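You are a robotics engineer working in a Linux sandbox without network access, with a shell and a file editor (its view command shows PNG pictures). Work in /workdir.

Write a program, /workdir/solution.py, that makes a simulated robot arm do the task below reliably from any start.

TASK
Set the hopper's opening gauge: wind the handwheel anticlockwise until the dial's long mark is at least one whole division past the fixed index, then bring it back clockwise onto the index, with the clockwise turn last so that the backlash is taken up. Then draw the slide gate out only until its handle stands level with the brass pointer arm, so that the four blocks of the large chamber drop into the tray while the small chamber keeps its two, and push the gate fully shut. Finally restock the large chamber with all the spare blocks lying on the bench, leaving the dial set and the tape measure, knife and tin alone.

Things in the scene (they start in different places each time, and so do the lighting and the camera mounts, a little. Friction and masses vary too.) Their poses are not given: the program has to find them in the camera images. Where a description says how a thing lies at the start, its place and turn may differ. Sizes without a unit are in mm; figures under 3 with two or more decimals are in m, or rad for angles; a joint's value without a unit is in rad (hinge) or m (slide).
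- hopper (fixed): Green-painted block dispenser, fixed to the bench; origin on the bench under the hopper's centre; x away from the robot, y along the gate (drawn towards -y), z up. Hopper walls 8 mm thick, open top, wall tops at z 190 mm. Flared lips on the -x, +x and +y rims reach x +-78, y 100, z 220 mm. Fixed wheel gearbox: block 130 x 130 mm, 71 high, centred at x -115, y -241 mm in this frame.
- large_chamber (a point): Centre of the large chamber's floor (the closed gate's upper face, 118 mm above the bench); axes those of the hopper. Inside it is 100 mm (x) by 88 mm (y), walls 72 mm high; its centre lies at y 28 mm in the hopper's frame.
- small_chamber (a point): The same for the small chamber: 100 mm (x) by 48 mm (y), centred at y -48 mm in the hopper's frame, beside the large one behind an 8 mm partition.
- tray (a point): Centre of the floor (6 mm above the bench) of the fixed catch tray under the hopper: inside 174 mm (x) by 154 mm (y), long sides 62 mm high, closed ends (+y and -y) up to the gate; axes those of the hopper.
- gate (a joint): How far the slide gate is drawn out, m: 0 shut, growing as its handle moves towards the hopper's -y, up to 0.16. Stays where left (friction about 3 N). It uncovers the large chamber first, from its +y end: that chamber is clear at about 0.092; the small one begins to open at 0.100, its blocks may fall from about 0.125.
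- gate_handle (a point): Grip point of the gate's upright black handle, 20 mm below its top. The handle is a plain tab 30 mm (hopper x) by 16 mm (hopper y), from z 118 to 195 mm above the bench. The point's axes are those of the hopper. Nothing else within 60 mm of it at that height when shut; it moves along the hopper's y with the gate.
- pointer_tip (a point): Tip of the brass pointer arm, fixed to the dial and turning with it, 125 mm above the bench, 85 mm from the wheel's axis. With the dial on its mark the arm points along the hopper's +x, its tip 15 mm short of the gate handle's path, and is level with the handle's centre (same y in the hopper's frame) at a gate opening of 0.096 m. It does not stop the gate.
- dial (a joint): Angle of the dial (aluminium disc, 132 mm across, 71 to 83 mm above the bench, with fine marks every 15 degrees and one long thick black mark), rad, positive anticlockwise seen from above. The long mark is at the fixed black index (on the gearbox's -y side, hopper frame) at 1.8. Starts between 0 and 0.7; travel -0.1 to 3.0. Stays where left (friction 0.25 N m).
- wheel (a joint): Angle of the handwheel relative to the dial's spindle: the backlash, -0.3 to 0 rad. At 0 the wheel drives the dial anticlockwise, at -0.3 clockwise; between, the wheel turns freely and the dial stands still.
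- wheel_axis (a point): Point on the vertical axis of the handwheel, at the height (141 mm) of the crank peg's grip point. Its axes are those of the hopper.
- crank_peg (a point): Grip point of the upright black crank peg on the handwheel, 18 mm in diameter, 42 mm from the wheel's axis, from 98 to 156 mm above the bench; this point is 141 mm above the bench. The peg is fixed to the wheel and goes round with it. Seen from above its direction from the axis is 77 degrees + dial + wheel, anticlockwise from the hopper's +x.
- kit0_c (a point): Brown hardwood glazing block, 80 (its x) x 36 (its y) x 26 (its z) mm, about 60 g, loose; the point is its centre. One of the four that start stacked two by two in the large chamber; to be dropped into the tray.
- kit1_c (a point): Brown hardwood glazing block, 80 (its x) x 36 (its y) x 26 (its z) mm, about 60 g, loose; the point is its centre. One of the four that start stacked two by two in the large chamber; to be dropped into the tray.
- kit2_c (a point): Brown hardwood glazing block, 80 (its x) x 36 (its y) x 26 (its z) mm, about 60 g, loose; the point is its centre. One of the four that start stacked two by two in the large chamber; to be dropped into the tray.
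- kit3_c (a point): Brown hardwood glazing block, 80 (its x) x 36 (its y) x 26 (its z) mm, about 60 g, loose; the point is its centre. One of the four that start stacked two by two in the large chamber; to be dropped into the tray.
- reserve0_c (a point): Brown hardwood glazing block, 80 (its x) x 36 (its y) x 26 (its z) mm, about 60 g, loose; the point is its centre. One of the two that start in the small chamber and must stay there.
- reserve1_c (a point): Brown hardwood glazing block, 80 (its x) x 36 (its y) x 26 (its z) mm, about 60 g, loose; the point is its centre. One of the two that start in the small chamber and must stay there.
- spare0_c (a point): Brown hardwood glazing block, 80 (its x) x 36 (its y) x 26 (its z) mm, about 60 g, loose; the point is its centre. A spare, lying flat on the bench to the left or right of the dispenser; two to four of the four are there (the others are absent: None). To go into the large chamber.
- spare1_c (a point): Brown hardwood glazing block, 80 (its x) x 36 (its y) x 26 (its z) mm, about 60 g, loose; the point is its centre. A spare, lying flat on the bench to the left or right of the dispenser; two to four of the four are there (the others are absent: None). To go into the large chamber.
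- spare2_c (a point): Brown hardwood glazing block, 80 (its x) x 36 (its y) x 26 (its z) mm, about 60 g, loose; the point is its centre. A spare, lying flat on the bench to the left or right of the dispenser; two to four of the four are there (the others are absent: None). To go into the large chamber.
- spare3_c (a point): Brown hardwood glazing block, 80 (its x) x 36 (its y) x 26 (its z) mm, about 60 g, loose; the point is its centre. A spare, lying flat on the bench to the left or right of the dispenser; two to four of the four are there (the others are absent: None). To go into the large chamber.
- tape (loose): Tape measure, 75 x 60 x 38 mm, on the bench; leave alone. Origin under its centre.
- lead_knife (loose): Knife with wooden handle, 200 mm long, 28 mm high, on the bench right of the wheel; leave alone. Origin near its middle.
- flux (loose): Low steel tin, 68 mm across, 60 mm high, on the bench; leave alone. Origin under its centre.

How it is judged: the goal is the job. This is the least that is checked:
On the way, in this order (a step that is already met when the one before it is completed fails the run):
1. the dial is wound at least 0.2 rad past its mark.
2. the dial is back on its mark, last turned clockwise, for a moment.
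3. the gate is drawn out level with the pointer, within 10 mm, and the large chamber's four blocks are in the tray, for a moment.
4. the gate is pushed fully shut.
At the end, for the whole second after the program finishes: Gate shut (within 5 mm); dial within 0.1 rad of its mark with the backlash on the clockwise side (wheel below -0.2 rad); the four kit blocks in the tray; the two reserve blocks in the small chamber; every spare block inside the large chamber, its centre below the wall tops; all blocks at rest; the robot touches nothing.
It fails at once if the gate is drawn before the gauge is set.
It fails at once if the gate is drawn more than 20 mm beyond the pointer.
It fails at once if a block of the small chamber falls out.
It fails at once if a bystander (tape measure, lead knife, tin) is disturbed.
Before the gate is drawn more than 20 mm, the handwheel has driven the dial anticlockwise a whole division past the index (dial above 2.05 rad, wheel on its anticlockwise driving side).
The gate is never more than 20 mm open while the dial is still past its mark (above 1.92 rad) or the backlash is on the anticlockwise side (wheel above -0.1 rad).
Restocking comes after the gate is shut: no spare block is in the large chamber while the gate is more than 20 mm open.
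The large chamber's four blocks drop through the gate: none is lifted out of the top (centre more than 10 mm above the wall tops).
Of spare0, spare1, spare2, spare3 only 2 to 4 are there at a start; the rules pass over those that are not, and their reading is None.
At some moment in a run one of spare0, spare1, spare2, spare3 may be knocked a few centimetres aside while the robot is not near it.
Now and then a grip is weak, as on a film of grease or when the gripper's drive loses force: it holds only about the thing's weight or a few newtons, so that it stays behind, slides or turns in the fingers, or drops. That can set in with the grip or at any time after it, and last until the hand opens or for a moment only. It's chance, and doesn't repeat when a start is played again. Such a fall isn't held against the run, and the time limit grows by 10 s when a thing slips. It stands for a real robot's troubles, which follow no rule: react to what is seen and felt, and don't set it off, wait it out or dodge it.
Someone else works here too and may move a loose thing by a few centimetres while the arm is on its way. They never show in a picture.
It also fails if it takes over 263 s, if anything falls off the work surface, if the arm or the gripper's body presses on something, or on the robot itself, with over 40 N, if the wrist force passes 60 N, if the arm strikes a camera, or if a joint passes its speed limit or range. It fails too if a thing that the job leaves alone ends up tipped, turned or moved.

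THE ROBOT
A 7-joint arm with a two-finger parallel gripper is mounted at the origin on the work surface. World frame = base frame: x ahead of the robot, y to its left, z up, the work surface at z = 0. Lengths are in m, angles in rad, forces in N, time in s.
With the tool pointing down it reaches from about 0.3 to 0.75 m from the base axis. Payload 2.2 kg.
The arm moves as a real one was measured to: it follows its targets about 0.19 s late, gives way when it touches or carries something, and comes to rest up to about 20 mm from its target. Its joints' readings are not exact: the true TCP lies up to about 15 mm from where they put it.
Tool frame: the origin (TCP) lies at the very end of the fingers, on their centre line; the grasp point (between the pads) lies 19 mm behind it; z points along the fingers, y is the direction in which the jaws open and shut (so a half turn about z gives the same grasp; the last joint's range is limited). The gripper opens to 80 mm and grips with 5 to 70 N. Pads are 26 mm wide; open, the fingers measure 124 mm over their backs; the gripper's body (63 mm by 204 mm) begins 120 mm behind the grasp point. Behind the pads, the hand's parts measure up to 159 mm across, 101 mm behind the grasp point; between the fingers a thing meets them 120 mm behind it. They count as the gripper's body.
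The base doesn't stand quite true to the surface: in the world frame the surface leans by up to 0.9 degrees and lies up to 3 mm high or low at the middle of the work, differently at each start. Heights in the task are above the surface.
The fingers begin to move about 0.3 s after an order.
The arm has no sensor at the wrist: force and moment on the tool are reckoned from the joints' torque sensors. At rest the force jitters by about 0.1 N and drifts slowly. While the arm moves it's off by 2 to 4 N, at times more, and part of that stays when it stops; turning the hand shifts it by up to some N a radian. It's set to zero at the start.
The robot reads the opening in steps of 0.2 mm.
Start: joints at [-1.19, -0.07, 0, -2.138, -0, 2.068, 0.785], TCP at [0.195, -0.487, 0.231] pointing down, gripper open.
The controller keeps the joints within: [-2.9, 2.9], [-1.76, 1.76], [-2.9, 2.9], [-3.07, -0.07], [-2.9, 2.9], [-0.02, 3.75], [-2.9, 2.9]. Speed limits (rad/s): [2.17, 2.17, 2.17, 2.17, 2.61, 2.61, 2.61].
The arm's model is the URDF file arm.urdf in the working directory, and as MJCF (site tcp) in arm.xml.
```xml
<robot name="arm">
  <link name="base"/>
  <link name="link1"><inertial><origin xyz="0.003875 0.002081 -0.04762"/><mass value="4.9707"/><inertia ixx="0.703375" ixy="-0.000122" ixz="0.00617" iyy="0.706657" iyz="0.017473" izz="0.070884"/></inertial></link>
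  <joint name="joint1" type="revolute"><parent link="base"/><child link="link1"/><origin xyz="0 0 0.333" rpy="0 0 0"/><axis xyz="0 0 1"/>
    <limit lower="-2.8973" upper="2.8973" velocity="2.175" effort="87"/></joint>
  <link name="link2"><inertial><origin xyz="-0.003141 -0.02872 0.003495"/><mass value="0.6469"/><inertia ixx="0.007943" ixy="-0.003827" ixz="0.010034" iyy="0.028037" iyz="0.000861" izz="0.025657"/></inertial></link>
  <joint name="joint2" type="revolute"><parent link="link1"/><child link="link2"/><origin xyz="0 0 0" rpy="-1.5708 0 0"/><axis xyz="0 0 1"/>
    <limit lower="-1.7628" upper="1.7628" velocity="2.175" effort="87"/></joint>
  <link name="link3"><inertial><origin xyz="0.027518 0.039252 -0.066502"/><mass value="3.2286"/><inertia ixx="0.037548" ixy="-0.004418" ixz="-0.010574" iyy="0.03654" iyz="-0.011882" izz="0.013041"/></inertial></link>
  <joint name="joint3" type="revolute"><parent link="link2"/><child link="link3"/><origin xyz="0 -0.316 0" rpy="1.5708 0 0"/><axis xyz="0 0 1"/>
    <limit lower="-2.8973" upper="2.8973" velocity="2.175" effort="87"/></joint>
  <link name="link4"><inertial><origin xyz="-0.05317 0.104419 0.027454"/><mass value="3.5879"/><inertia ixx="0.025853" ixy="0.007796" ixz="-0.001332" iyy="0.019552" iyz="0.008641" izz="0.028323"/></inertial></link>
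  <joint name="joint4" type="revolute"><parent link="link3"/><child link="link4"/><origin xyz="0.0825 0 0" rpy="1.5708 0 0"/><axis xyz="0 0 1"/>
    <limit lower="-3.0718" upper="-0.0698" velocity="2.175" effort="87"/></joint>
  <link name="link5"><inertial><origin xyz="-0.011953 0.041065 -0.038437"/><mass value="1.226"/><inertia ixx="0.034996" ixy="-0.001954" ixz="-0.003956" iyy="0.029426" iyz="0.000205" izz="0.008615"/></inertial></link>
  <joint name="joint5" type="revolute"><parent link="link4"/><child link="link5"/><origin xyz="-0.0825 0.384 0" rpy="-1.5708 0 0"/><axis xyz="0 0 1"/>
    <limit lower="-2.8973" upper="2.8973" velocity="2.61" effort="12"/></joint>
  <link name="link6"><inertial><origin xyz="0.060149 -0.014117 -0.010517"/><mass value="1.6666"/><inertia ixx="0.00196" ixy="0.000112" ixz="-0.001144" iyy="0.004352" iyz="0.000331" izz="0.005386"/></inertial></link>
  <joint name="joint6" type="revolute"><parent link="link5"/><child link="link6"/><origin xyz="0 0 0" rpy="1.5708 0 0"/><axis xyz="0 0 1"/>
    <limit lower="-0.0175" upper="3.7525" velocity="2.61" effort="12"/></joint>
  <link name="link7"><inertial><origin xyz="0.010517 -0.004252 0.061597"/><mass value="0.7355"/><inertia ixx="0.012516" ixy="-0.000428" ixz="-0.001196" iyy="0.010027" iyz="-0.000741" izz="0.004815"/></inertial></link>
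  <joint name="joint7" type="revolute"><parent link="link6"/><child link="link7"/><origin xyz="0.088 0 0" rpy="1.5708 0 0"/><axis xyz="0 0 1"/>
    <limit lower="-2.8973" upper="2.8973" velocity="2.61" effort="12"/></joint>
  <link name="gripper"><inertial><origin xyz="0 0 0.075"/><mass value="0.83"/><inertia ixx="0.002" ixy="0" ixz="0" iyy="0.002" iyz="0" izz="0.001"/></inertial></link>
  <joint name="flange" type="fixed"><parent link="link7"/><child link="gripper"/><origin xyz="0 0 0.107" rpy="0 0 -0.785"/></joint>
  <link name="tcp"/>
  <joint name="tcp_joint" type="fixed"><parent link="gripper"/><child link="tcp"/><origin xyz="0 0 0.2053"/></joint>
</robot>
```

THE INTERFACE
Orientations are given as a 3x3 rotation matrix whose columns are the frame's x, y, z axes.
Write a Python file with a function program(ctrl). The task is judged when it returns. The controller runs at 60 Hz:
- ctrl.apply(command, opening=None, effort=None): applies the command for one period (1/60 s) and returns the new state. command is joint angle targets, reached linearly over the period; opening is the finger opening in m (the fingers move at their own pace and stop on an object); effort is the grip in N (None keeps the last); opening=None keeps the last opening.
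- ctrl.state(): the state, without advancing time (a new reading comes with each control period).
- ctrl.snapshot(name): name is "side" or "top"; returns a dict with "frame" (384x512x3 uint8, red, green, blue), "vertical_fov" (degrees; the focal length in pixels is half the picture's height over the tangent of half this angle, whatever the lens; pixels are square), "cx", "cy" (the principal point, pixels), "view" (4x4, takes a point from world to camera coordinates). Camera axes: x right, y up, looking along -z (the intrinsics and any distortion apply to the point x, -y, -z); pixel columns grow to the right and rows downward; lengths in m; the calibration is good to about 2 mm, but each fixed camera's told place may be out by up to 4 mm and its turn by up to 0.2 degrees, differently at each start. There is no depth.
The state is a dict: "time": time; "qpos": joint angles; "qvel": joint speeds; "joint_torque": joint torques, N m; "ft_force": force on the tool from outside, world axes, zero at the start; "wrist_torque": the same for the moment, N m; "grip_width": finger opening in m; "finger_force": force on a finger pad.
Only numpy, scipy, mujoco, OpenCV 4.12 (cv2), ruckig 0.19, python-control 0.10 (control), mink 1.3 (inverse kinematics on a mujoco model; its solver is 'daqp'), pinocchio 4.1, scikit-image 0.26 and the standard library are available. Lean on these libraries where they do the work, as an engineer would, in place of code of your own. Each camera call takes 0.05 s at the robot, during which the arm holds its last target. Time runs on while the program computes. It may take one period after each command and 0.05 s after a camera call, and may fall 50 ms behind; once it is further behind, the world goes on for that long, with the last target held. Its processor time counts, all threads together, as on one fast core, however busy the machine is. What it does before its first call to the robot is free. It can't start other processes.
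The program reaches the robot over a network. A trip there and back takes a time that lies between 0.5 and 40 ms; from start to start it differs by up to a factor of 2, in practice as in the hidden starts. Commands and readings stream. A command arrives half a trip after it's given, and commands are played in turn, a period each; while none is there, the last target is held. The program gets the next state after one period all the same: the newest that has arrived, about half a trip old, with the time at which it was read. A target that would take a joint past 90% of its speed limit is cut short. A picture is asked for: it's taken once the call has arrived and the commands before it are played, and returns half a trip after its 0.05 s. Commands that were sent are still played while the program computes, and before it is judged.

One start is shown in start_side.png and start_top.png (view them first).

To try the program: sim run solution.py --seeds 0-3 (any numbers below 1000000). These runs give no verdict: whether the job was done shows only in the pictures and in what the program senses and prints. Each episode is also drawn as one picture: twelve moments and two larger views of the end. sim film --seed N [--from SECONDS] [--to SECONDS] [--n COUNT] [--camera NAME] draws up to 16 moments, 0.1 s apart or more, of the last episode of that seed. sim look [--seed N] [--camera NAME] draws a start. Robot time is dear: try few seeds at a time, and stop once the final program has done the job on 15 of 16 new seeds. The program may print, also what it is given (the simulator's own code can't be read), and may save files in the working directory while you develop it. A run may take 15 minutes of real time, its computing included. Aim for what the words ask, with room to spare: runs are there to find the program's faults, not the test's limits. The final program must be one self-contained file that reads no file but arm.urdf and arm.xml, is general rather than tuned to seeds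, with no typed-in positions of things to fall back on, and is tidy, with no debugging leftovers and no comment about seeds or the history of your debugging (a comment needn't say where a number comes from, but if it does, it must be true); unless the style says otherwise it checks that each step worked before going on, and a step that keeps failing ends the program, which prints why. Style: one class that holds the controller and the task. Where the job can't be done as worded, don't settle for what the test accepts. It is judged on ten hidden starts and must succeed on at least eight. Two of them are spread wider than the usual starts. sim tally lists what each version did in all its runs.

View /workdir/start_side.png

View /workdir/start_top.png

```bash
cd /workdir; ls -la; cat arm.xml; sim --help; nproc; python -V
```

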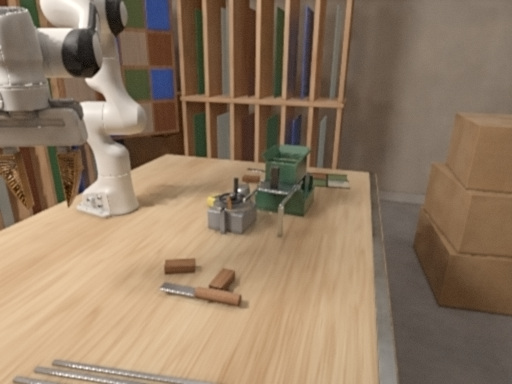

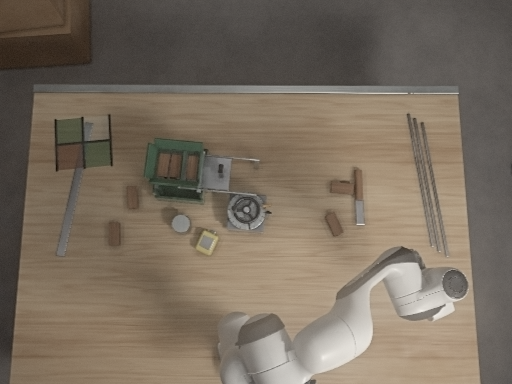

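```text
total 500
drwxr-xr-x  3 agent agent   4096 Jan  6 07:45 .
drwxr-xr-x 23 root  root    4096 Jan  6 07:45 ..
-rw-r--r--  1 agent agent   3568 Jan  1  1970 arm.urdf
-rw-r--r--  1 agent agent   2537 Jan  1  1970 arm.xml
drwxr-xr-x  2 agent agent   4096 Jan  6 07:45 pics
-rw-r--r--  1 agent agent 246866 Jan  1  1970 start_side.png
-rw-r--r--  1 agent agent 238061 Jan  1  1970 start_top.png
<mujoco model="arm">
  <compiler angle="radian" eulerseq="XYZ"/>
  <worldbody>
    <body name="link1" pos="0 0 0.333" euler="0 0 0">
      <joint name="joint1" axis="0 0 1" range="-2.8973 2.8973" armature="0.161"/>
      <inertial pos="0.003875 0.002081 -0.04762" mass="4.9707" fullinertia="0.703375 0.706657 0.070884 -0.000122 0.00617 0.017473"/>
      <body name="link2" pos="0 0 0" euler="-1.5708 0 0">
        <joint name="joint2" axis="0 0 1" range="-1.7628 1.7628" armature="0.236"/>
        <inertial pos="-0.003141 -0.02872 0.003495" mass="0.6469" fullinertia="0.007943 0.028037 0.025657 -0.003827 0.010034 0.000861"/>
        <body name="link3" pos="0 -0.316 0" euler="1.5708 0 0">
          <joint name="joint3" axis="0 0 1" range="-2.8973 2.8973" armature="0.154"/>
          <inertial pos="0.027518 0.039252 -0.066502" mass="3.2286" fullinertia="0.037548 0.03654 0.013041 -0.004418 -0.010574 -0.011882"/>
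          <body name="link4" pos="0.0825 0 0" euler="1.5708 0 0">
            <joint name="joint4" axis="0 0 1" range="-3.0718 -0.0698" armature="0.104"/>
            <inertial pos="-0.05317 0.104419 0.027454" mass="3.5879" fullinertia="0.025853 0.019552 0.028323 0.007796 -0.001332 0.008641"/>
            <body name="link5" pos="-0.0825 0.384 0" euler="-1.5708 0 0">
              <joint name="joint5" axis="0 0 1" range="-2.8973 2.8973" armature="0.0567"/>
              <inertial pos="-0.011953 0.041065 -0.038437" mass="1.226" fullinertia="0.034996 0.029426 0.008615 -0.001954 -0.003956 0.000205"/>
              <body name="link6" pos="0 0 0" euler="1.5708 0 0">
                <joint name="joint6" axis="0 0 1" range="-0.0175 3.7525" armature="0.0485"/>
                <inertial pos="0.060149 -0.014117 -0.010517" mass="1.6666" fullinertia="0.00196 0.004352 0.005386 0.000112 -0.001144 0.000331"/>
                <body name="link7" pos="0.088 0 0" euler="1.5708 0 0">
                  <joint name="joint7" axis="0 0 1" range="-2.8973 2.8973" armature="0.033"/>
                  <inertial pos="0.010517 -0.004252 0.061597" mass="0.7355" fullinertia="0.012516 0.010027 0.004815 -0.000428 -0.001196 -0.000741"/>
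                  <body name="gripper" pos="0 0 0.107" euler="0 0 -0.785">
                    <inertial pos="0 0 0.075" mass="0.83" diaginertia="0.002 0.002 0.001"/>
                    <site name="tcp" pos="0 0 0.2053"/>
                  </body>
                </body>
              </body>
            </body>
          </body>
        </body>
      </body>
    </body>
  </worldbody>
</mujoco>usage: sim [-h] {run,look,film,tally} ...

positional arguments:
  {run,look,film,tally}

options:
  -h, --help            show this help message and exit
4
Python 3.13.15
```

```bash
cd /workdir; for c in run look film tally; do sim $c --help; done; ls pics; python -c "
import cv2
for n,b in (('top',(90,110,390,270)),('side',(150,130,360,320))):
    im=cv2.imread(f'start_{n}.png');print(im.shape)
    c=im[b[1]:b[3],b[0]:b[2]]
    cv2.imwrite(f'/tmp/{n}.png',cv2.resize(c,None,fx=5,fy=5,interpolation=cv2.INTER_CUBIC))
"; pip list 2>/dev/null
```

View /tmp/top.png

View /tmp/side.png

```text
usage: sim run [-h] [--seeds SEEDS] [--film] program

positional arguments:
  program

options:
  -h, --help     show this help message and exit
  --seeds SEEDS
  --film
usage: sim look [-h] [--seed SEED] [--camera CAMERA]

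options:
  -h, --help       show this help message and exit
  --seed SEED
  --camera CAMERA
usage: sim film [-h] [--seed SEED] [--from START] [--to STOP] [--n N]
                [--camera CAMERA]

options:
  -h, --help       show this help message and exit
  --seed SEED
  --from START
  --to STOP
  --n N
  --camera CAMERA
usage: sim tally [-h] [program]

positional arguments:
  program

options:
  -h, --help  show this help message and exit
(384, 512, 3)
(384, 512, 3)
```

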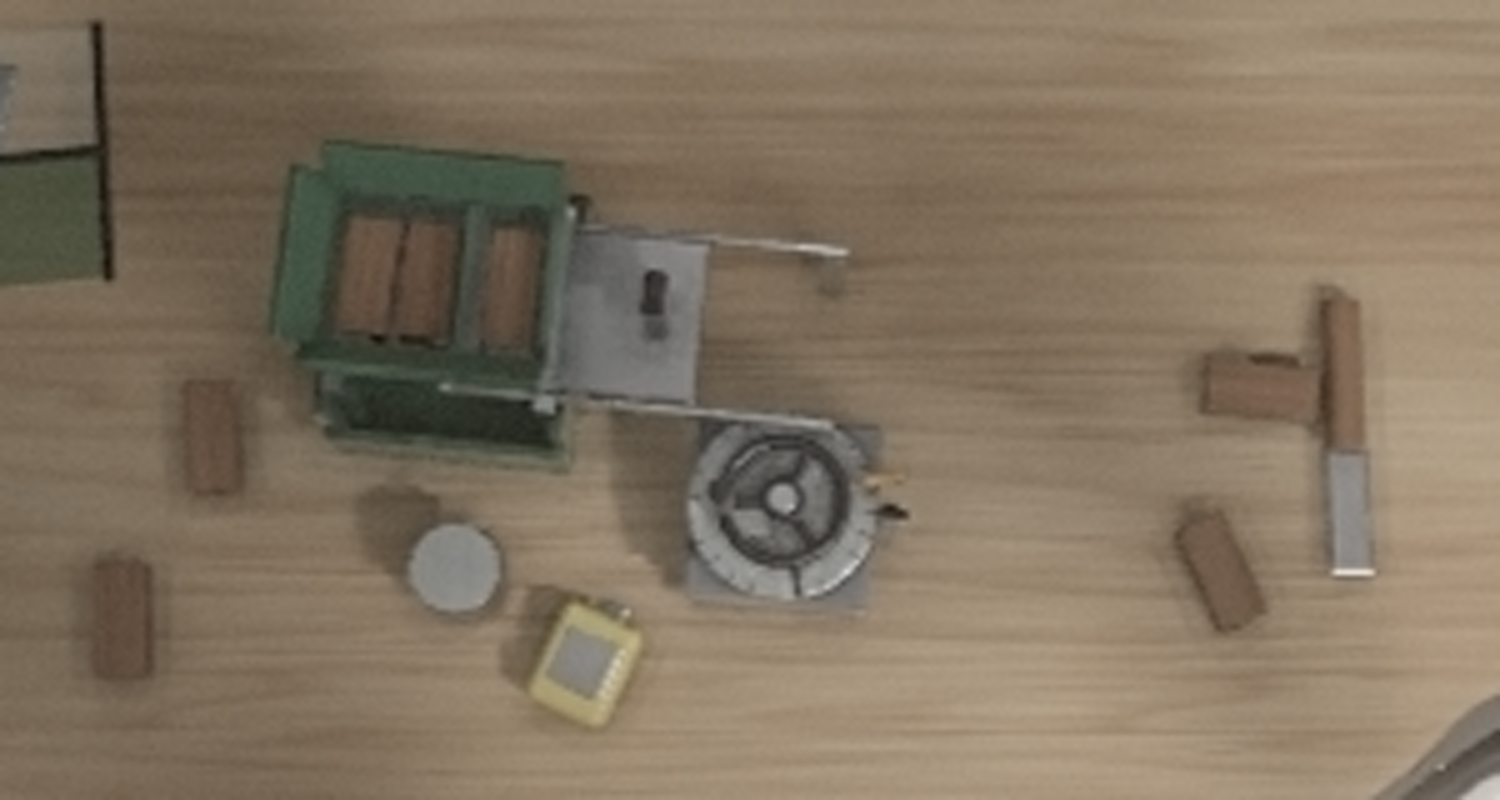

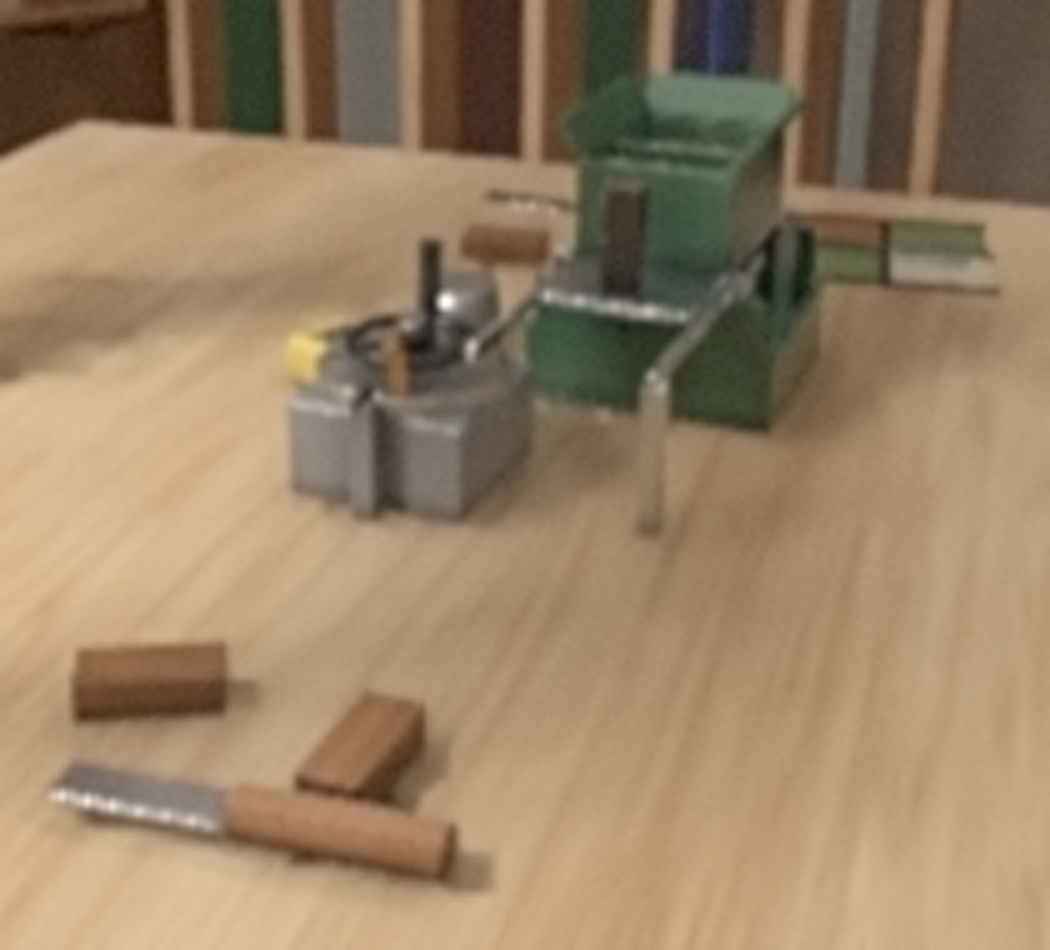

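```bash
cd /workdir; mkdir -p dev data; cat > dev/grab.py <<'E'
import pickle, time, numpy as np
def program(ctrl):
    s=ctrl.state()
    d={'state':s}
    for n in ('top','side'):
        d[n]=[ctrl.snapshot(n) for _ in range(4)]
    print({k:v for k,v in d['top'][0].items() if k!='frame'})
    print({k:v for k,v in d['side'][0].items() if k!='frame'})
    print(s, ctrl.state()['time'])
    pickle.dump(d,open('data/g_%d.pkl'%(time.time()*1000),'wb'))
E
time sim run dev/grab.py --seeds 0; ls data pics; sim look --seed 1; sim look --seed 1 --camera foo
```

```text
seed 0: ran (1.73 s)
  peaks (forces smoothed over 0.04 s; joint_speed as a share of its limit): {'wrist_N': 0.04, 'joint_speed': 0.0}
  printed:
    {'vertical_fov': 40.6217678863383, 'cx': 246.1976524961932, 'cy': 190.38633797645073, 'view': array([[-0.01799809, -0.9997842 , -0.01037429, -0.01324386],
           [ 0.97880705, -0.01973552,  0.20383148, -0.55622715],
           [-0.20399223, -0.00648585,  0.97895102, -1.76691269],
           [ 0.        ,  0.        ,  0.        ,  1.        ]])}
    {'vertical_fov': 56.73308926185346, 'cx': 254.55068956544235, 'cy': 190.1339203149763, 'view': array([[ 0.96701766,  0.25438143,  0.01292039, -0.5231435 ],
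           [-0.09914863,  0.32921336,  0.93903574, -0.05824555],
           [ 0.23461969, -0.90934518,  0.3435767 , -1.33162453],
           [ 0.        ,  0.        ,  0.        ,  1.        ]])}
    {'time': 0.0, 'qpos': array([-1.19001446e+00, -6.61464897e-02,  2.80689467e-05, -2.13730459e+00,
           -1.17341598e-05,  2.06800783e+00,  7.85027574e-01]), 'qvel': array([-1.01962279e-03, -2.77731934e-04, -1.26262927e-03,  2.48764150e-04,
            5.66024266e-04,  1.70716504e-03, -4.28047757e-05]), 'joint_torque': array([-1.00332265e-01, -2.81569385e+01, -1.50441365e-01,  2.29422143e+01,
            5.67453128e-01,  2.46344348e+00,  1.22059333e-02]), 'ft_force': array([0., 0., 0.]), 'wrist_torque': array([-0.00137056, -0.00088653, -0.00206154]), 'finger_force': 0.0, 'grip_width': 0.08041} 0.4333
1 run
data:
g_1799221593021.pkl

pics:
picture: /workdir/pics/look_1.png

real	0m3.651s
user	0m0.031s
sys	0m0.004s
refused: cameras: side, top
```

```bash
cd /workdir; mv data/g_*.pkl data/s0.pkl; sed -i '/print/d' dev/grab.py; for s in $(seq 1 19); do sim run dev/grab.py --seeds $s >/dev/null; mv data/g_*.pkl data/s$s.pkl; done; ls data pics; python -c "
import pickle,cv2,numpy as np
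for n in ('top','side'):
  ims=[]
  for s in range(12):
    d=pickle.load(open(f'data/s{s}.pkl','rb'))
    ims.append(np.mean([x['frame'] for x in d[n]],0)[:,:,::-1].astype('uint8'))
    V=d[n][0]['view'];print(n,s,np.linalg.inv(V)[:3,3].round(3),round(d[n][0]['vertical_fov'],2), np.std([x['frame'] for x in d[n]],0).mean())
  cv2.imwrite(f'/tmp/{n}.png',np.vstack([np.hstack(ims[i*3:i*3+3]) for i in range(4)]))
"
```

View /tmp/top.png

View /tmp/side.png

```text
data:
s0.pkl
s1.pkl
s10.pkl
s11.pkl
s12.pkl
s13.pkl
s14.pkl
s15.pkl
s16.pkl
s17.pkl
s18.pkl
s19.pkl
s2.pkl
s3.pkl
s4.pkl
s5.pkl
s6.pkl
s7.pkl
s8.pkl
s9.pkl

pics:
look_1.png
top 0 [ 0.184 -0.036  1.843] 40.62 1.1913787840997425
top 1 [ 0.191 -0.009  1.868] 40.62 1.2627270432691209
top 2 [ 0.172 -0.013  1.867] 40.62 1.2690896372949831
top 3 [ 0.163 -0.018  1.86 ] 40.62 1.2544873073684806
top 4 [ 0.186 -0.018  1.872] 40.62 1.1941459231536904
top 5 [ 0.179 -0.023  1.853] 40.62 1.2907418437856644
top 6 [ 0.226 -0.03   1.86 ] 40.62 1.2278116871838936
top 7 [ 0.154 -0.041  1.844] 40.62 1.2402132813526316
top 8 [0.207 0.002 1.86 ] 40.62 1.1854899018305065
top 9 [ 0.195 -0.002  1.869] 40.62 1.2635765471308105
top 10 [ 0.223 -0.027  1.876] 40.62 1.2651393267392181
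top 11 [ 0.164 -0.009  1.868] 40.62 1.1554371343841288
side 0 [ 0.813 -1.059  0.519] 56.73 1.2457602200164732
side 1 [ 0.818 -1.039  0.538] 56.73 1.158031820201684
side 2 [ 0.807 -1.043  0.552] 56.73 1.278928270072701
side 3 [ 0.784 -1.035  0.522] 56.73 1.1919639400714583
side 4 [ 0.832 -1.066  0.558] 56.73 1.1101312227418039
side 5 [ 0.795 -1.049  0.529] 56.73 1.143928638538063
side 6 [ 0.819 -1.056  0.534] 56.73 1.1458646520267406
side 7 [ 0.791 -1.066  0.534] 56.73 1.2418422615731204
side 8 [ 0.829 -1.05   0.563] 56.73 1.1701344497261124
side 9 [ 0.831 -1.035  0.55 ] 56.73 1.1479124276096209
side 10 [ 0.833 -1.039  0.554] 56.73 1.2324979550940547
side 11 [ 0.815 -1.053  0.57 ] 56.73 1.0681616910665297
```

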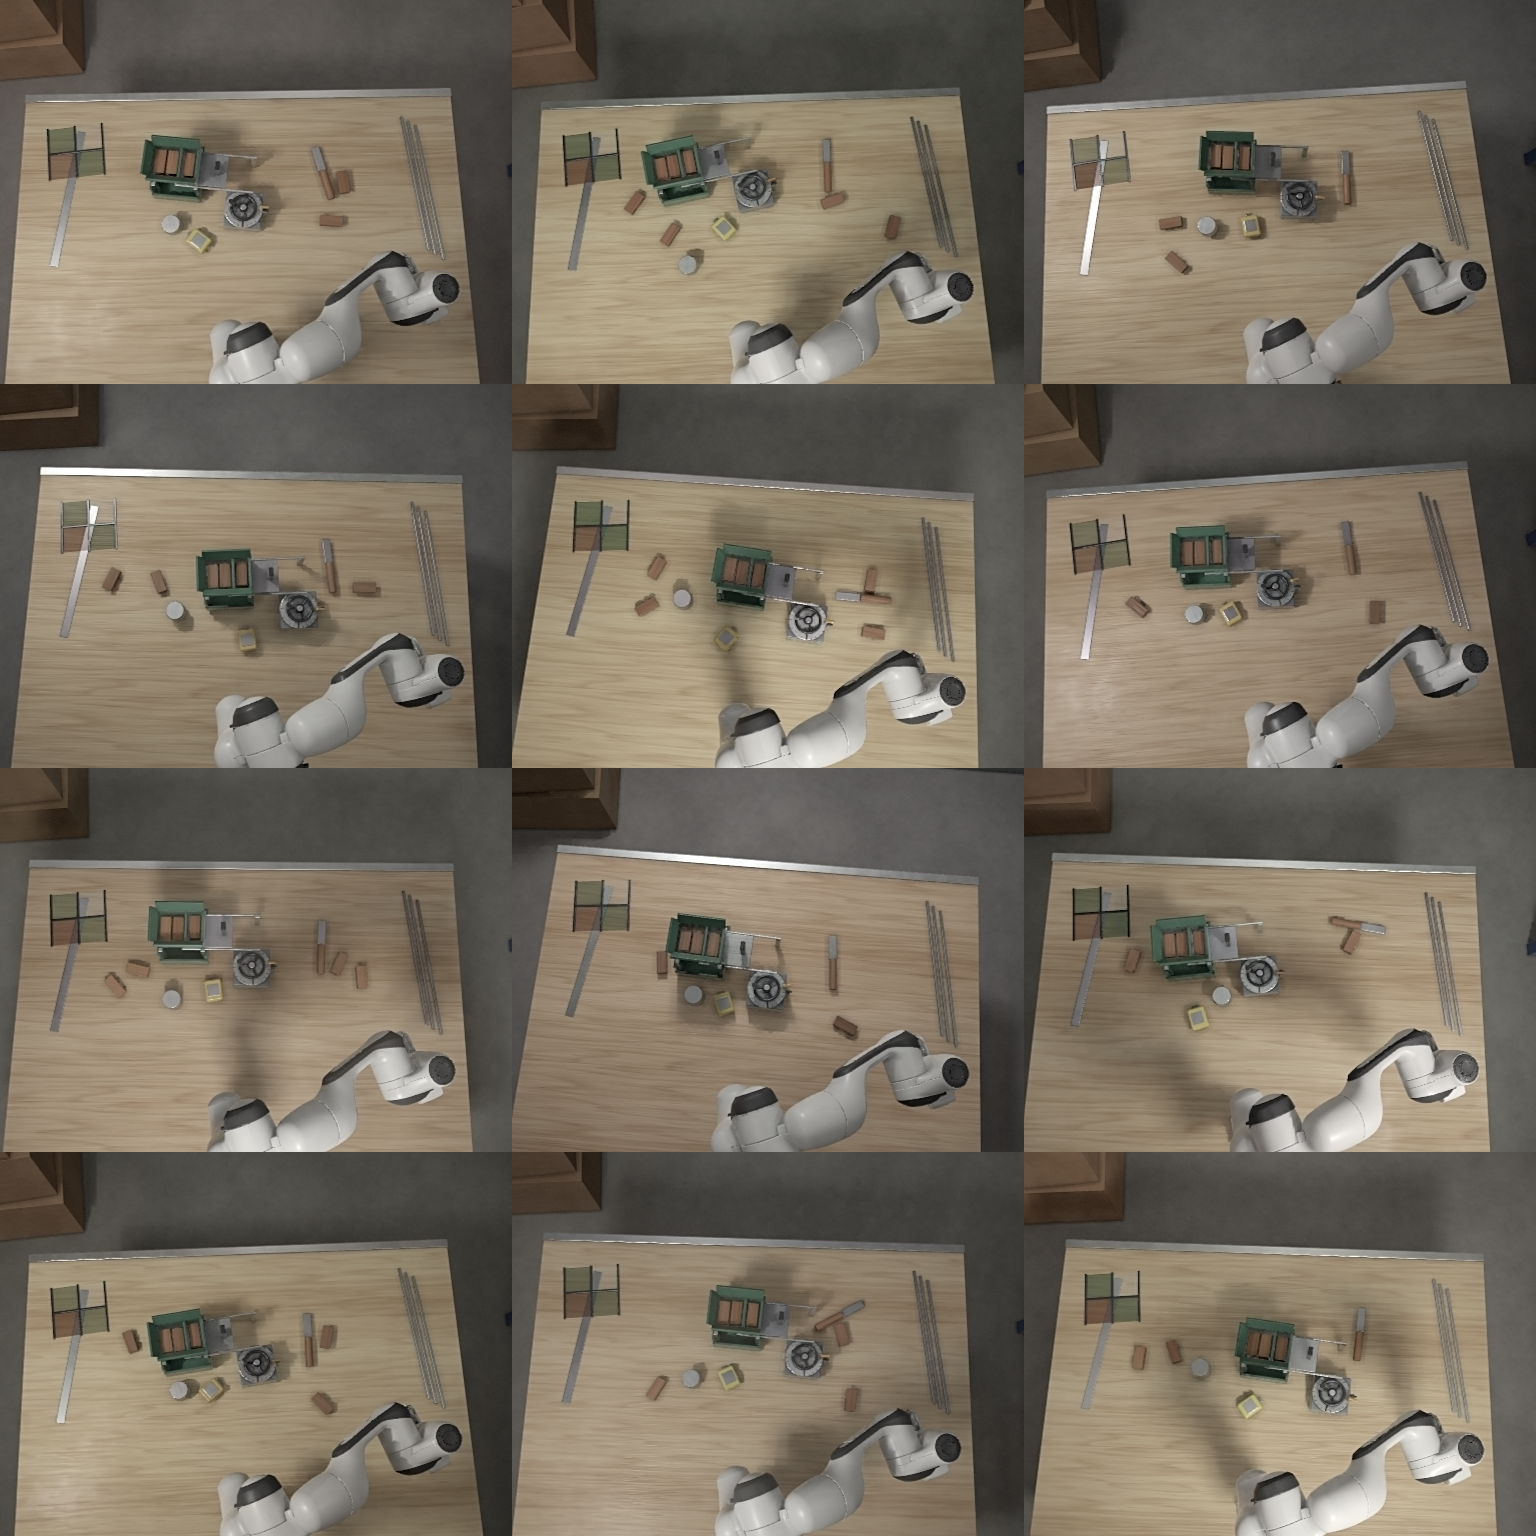

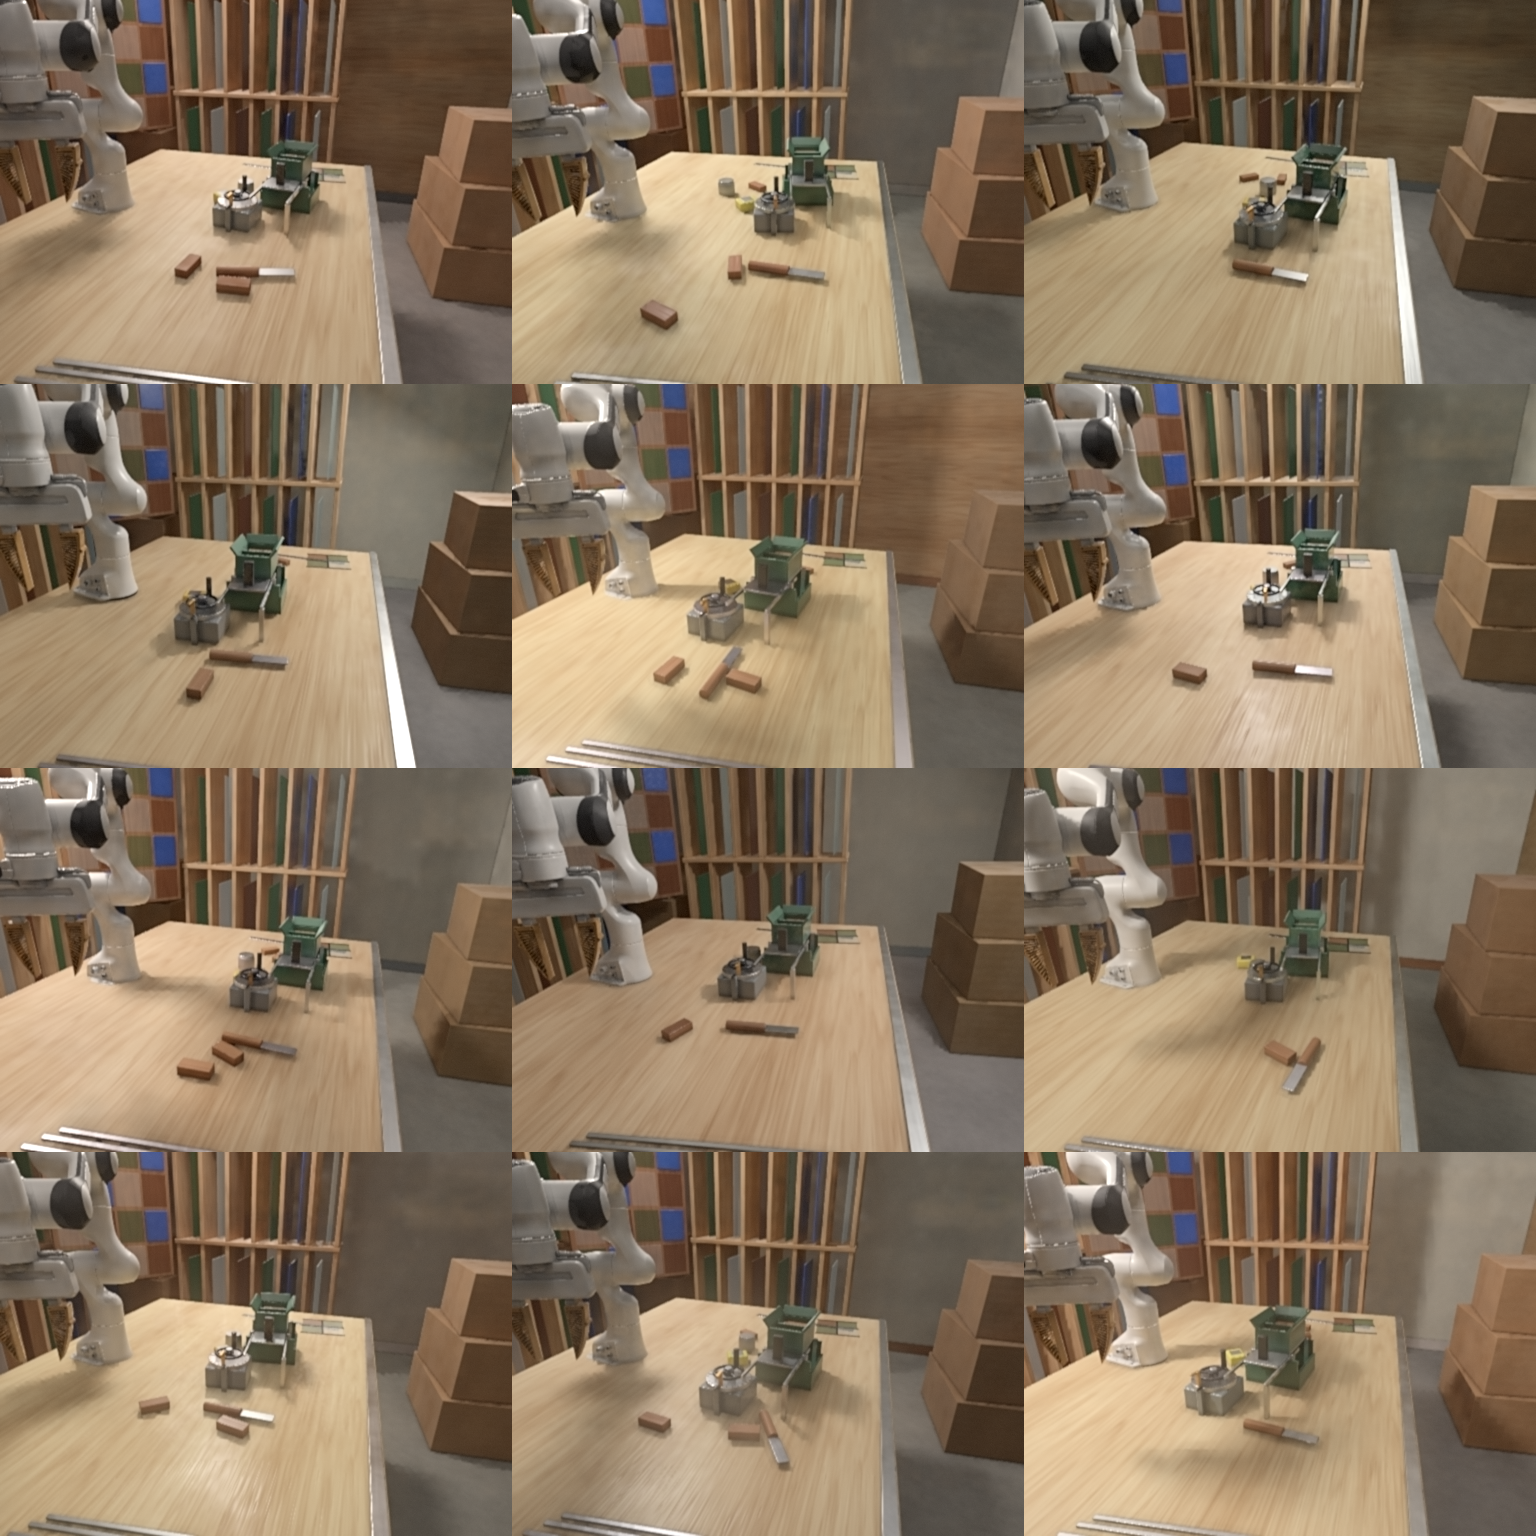

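```bash
cd /workdir; cat > dev/kin.py <<'E'
import numpy as np, mujoco
from scipy.spatial.transform import Rotation as Rot
M=mujoco.MjModel.from_xml_path('/workdir/arm.xml'); D=mujoco.MjData(M)
def fk(q):
    D.qpos[:]=q; mujoco.mj_kinematics(M,D); return D.site_xpos[0].copy(), D.site_xmat[0].reshape(3,3).copy()
def jac(q):
    fk(q); mujoco.mj_comPos(M,D); J=np.zeros((6,7)); mujoco.mj_jacSite(M,D,J[:3],J[3:],0); return J
def down(yaw,tx=0,ty=0):
    return Rot.from_rotvec([tx,ty,0]).as_matrix()@Rot.from_euler('z',yaw).as_matrix()@np.diag([1,-1,-1.])
def ik(p,R,q):
    q=np.array(q,float)
    for i in range(200):
        p0,R0=fk(q); e=np.r_[p-p0,Rot.from_matrix(R@R0.T).as_rotvec()]
        J=jac(q); Ji=J.T@np.linalg.inv(J@J.T+1e-4*np.eye(6))
        z=np.zeros(7); z[2]=-q[2]
        dq=Ji@e+(np.eye(7)-Ji@J)@z*.5
        q+=dq*min(1,.2/max(1e-9,abs(dq).max()))
    return q
def proj(s,P):
    V=s['view']; c=np.asarray(P)@V[:3,:3].T+V[:3,3]; f=192/np.tan(np.radians(s['vertical_fov'])/2)
    return np.stack([s['cx']+f*c[...,0]/-c[...,2], s['cy']-f*c[...,1]/-c[...,2]],-1)
E
cat > dev/e1.py <<'E'
import pickle, numpy as np
import mujoco
from scipy.spatial.transform import Rotation as Rot
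E
tail -n +3 dev/kin.py >> dev/e1.py; sed -i "s#/workdir/arm.xml#arm.xml#" dev/e1.py; cp dev/e1.py dev/head.py; cat >> dev/e1.py <<'E'
def program(ctrl):
    log=[];shots=[]
    q=ctrl.state()['qpos'].copy()
    def ap(c,o=None):
        s=ctrl.apply(c,o,20); log.append((c.copy(),s,o))
    def go(q1,T,hold=.8,o=None):
        nonlocal q
        n=int(T*60)
        for i in range(1,n+1):
            u=i/n; ap(q+(q1-q)*(10*u**3-15*u**4+6*u**5),o)
        q=q1
        for i in range(int(hold*60)): ap(q,o)
    def shot():
        shots.append((ctrl.state(),{n:[ctrl.snapshot(n) for _ in range(2)] for n in('top','side')}))
    shot()
    for p,R,T in [((.58,-.45,.2),down(np.pi/2+.3),2.5),((.58,-.45,.2),down(.3),2),((.5,-.3,.3),down(0,0,-.7),2),((.45,.3,.3),down(0,0,-.7),2.5),((.45,.3,.3),down(0),1.5),((.5,0,.3),down(0),1.5),((.45,-.3,.15),down(0),2)]:
        if p[2]==.15: go(ik(np.array([.45,-.3,.3]),R,q),1.5,0)
        go(ik(np.array(p),R,q),T,o=.08); shot()
        go(q,.1,1.0,o=0.0); shot()
    # slow small ramps
    for d in np.eye(3)*.03:
        p,R=fk(q); go(ik(p+d,R,q),1.5,.5); go(ik(p,R,q),.3,.8)
    pickle.dump((log,shots),open('data/e1.pkl','wb'))
E
time sim run dev/e1.py --seeds 0
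```

```text
seed 0: ran (42.79 s, 0.05 s of it while the program computed)
  peaks (forces smoothed over 0.04 s; joint_speed as a share of its limit): {'wrist_N': 1.41, 'joint_speed': 0.75}
seed 0 drawn, picture: /workdir/pics/film_21_0.png
1 run

real	0m36.817s
user	0m0.027s
sys	0m0.008s
```

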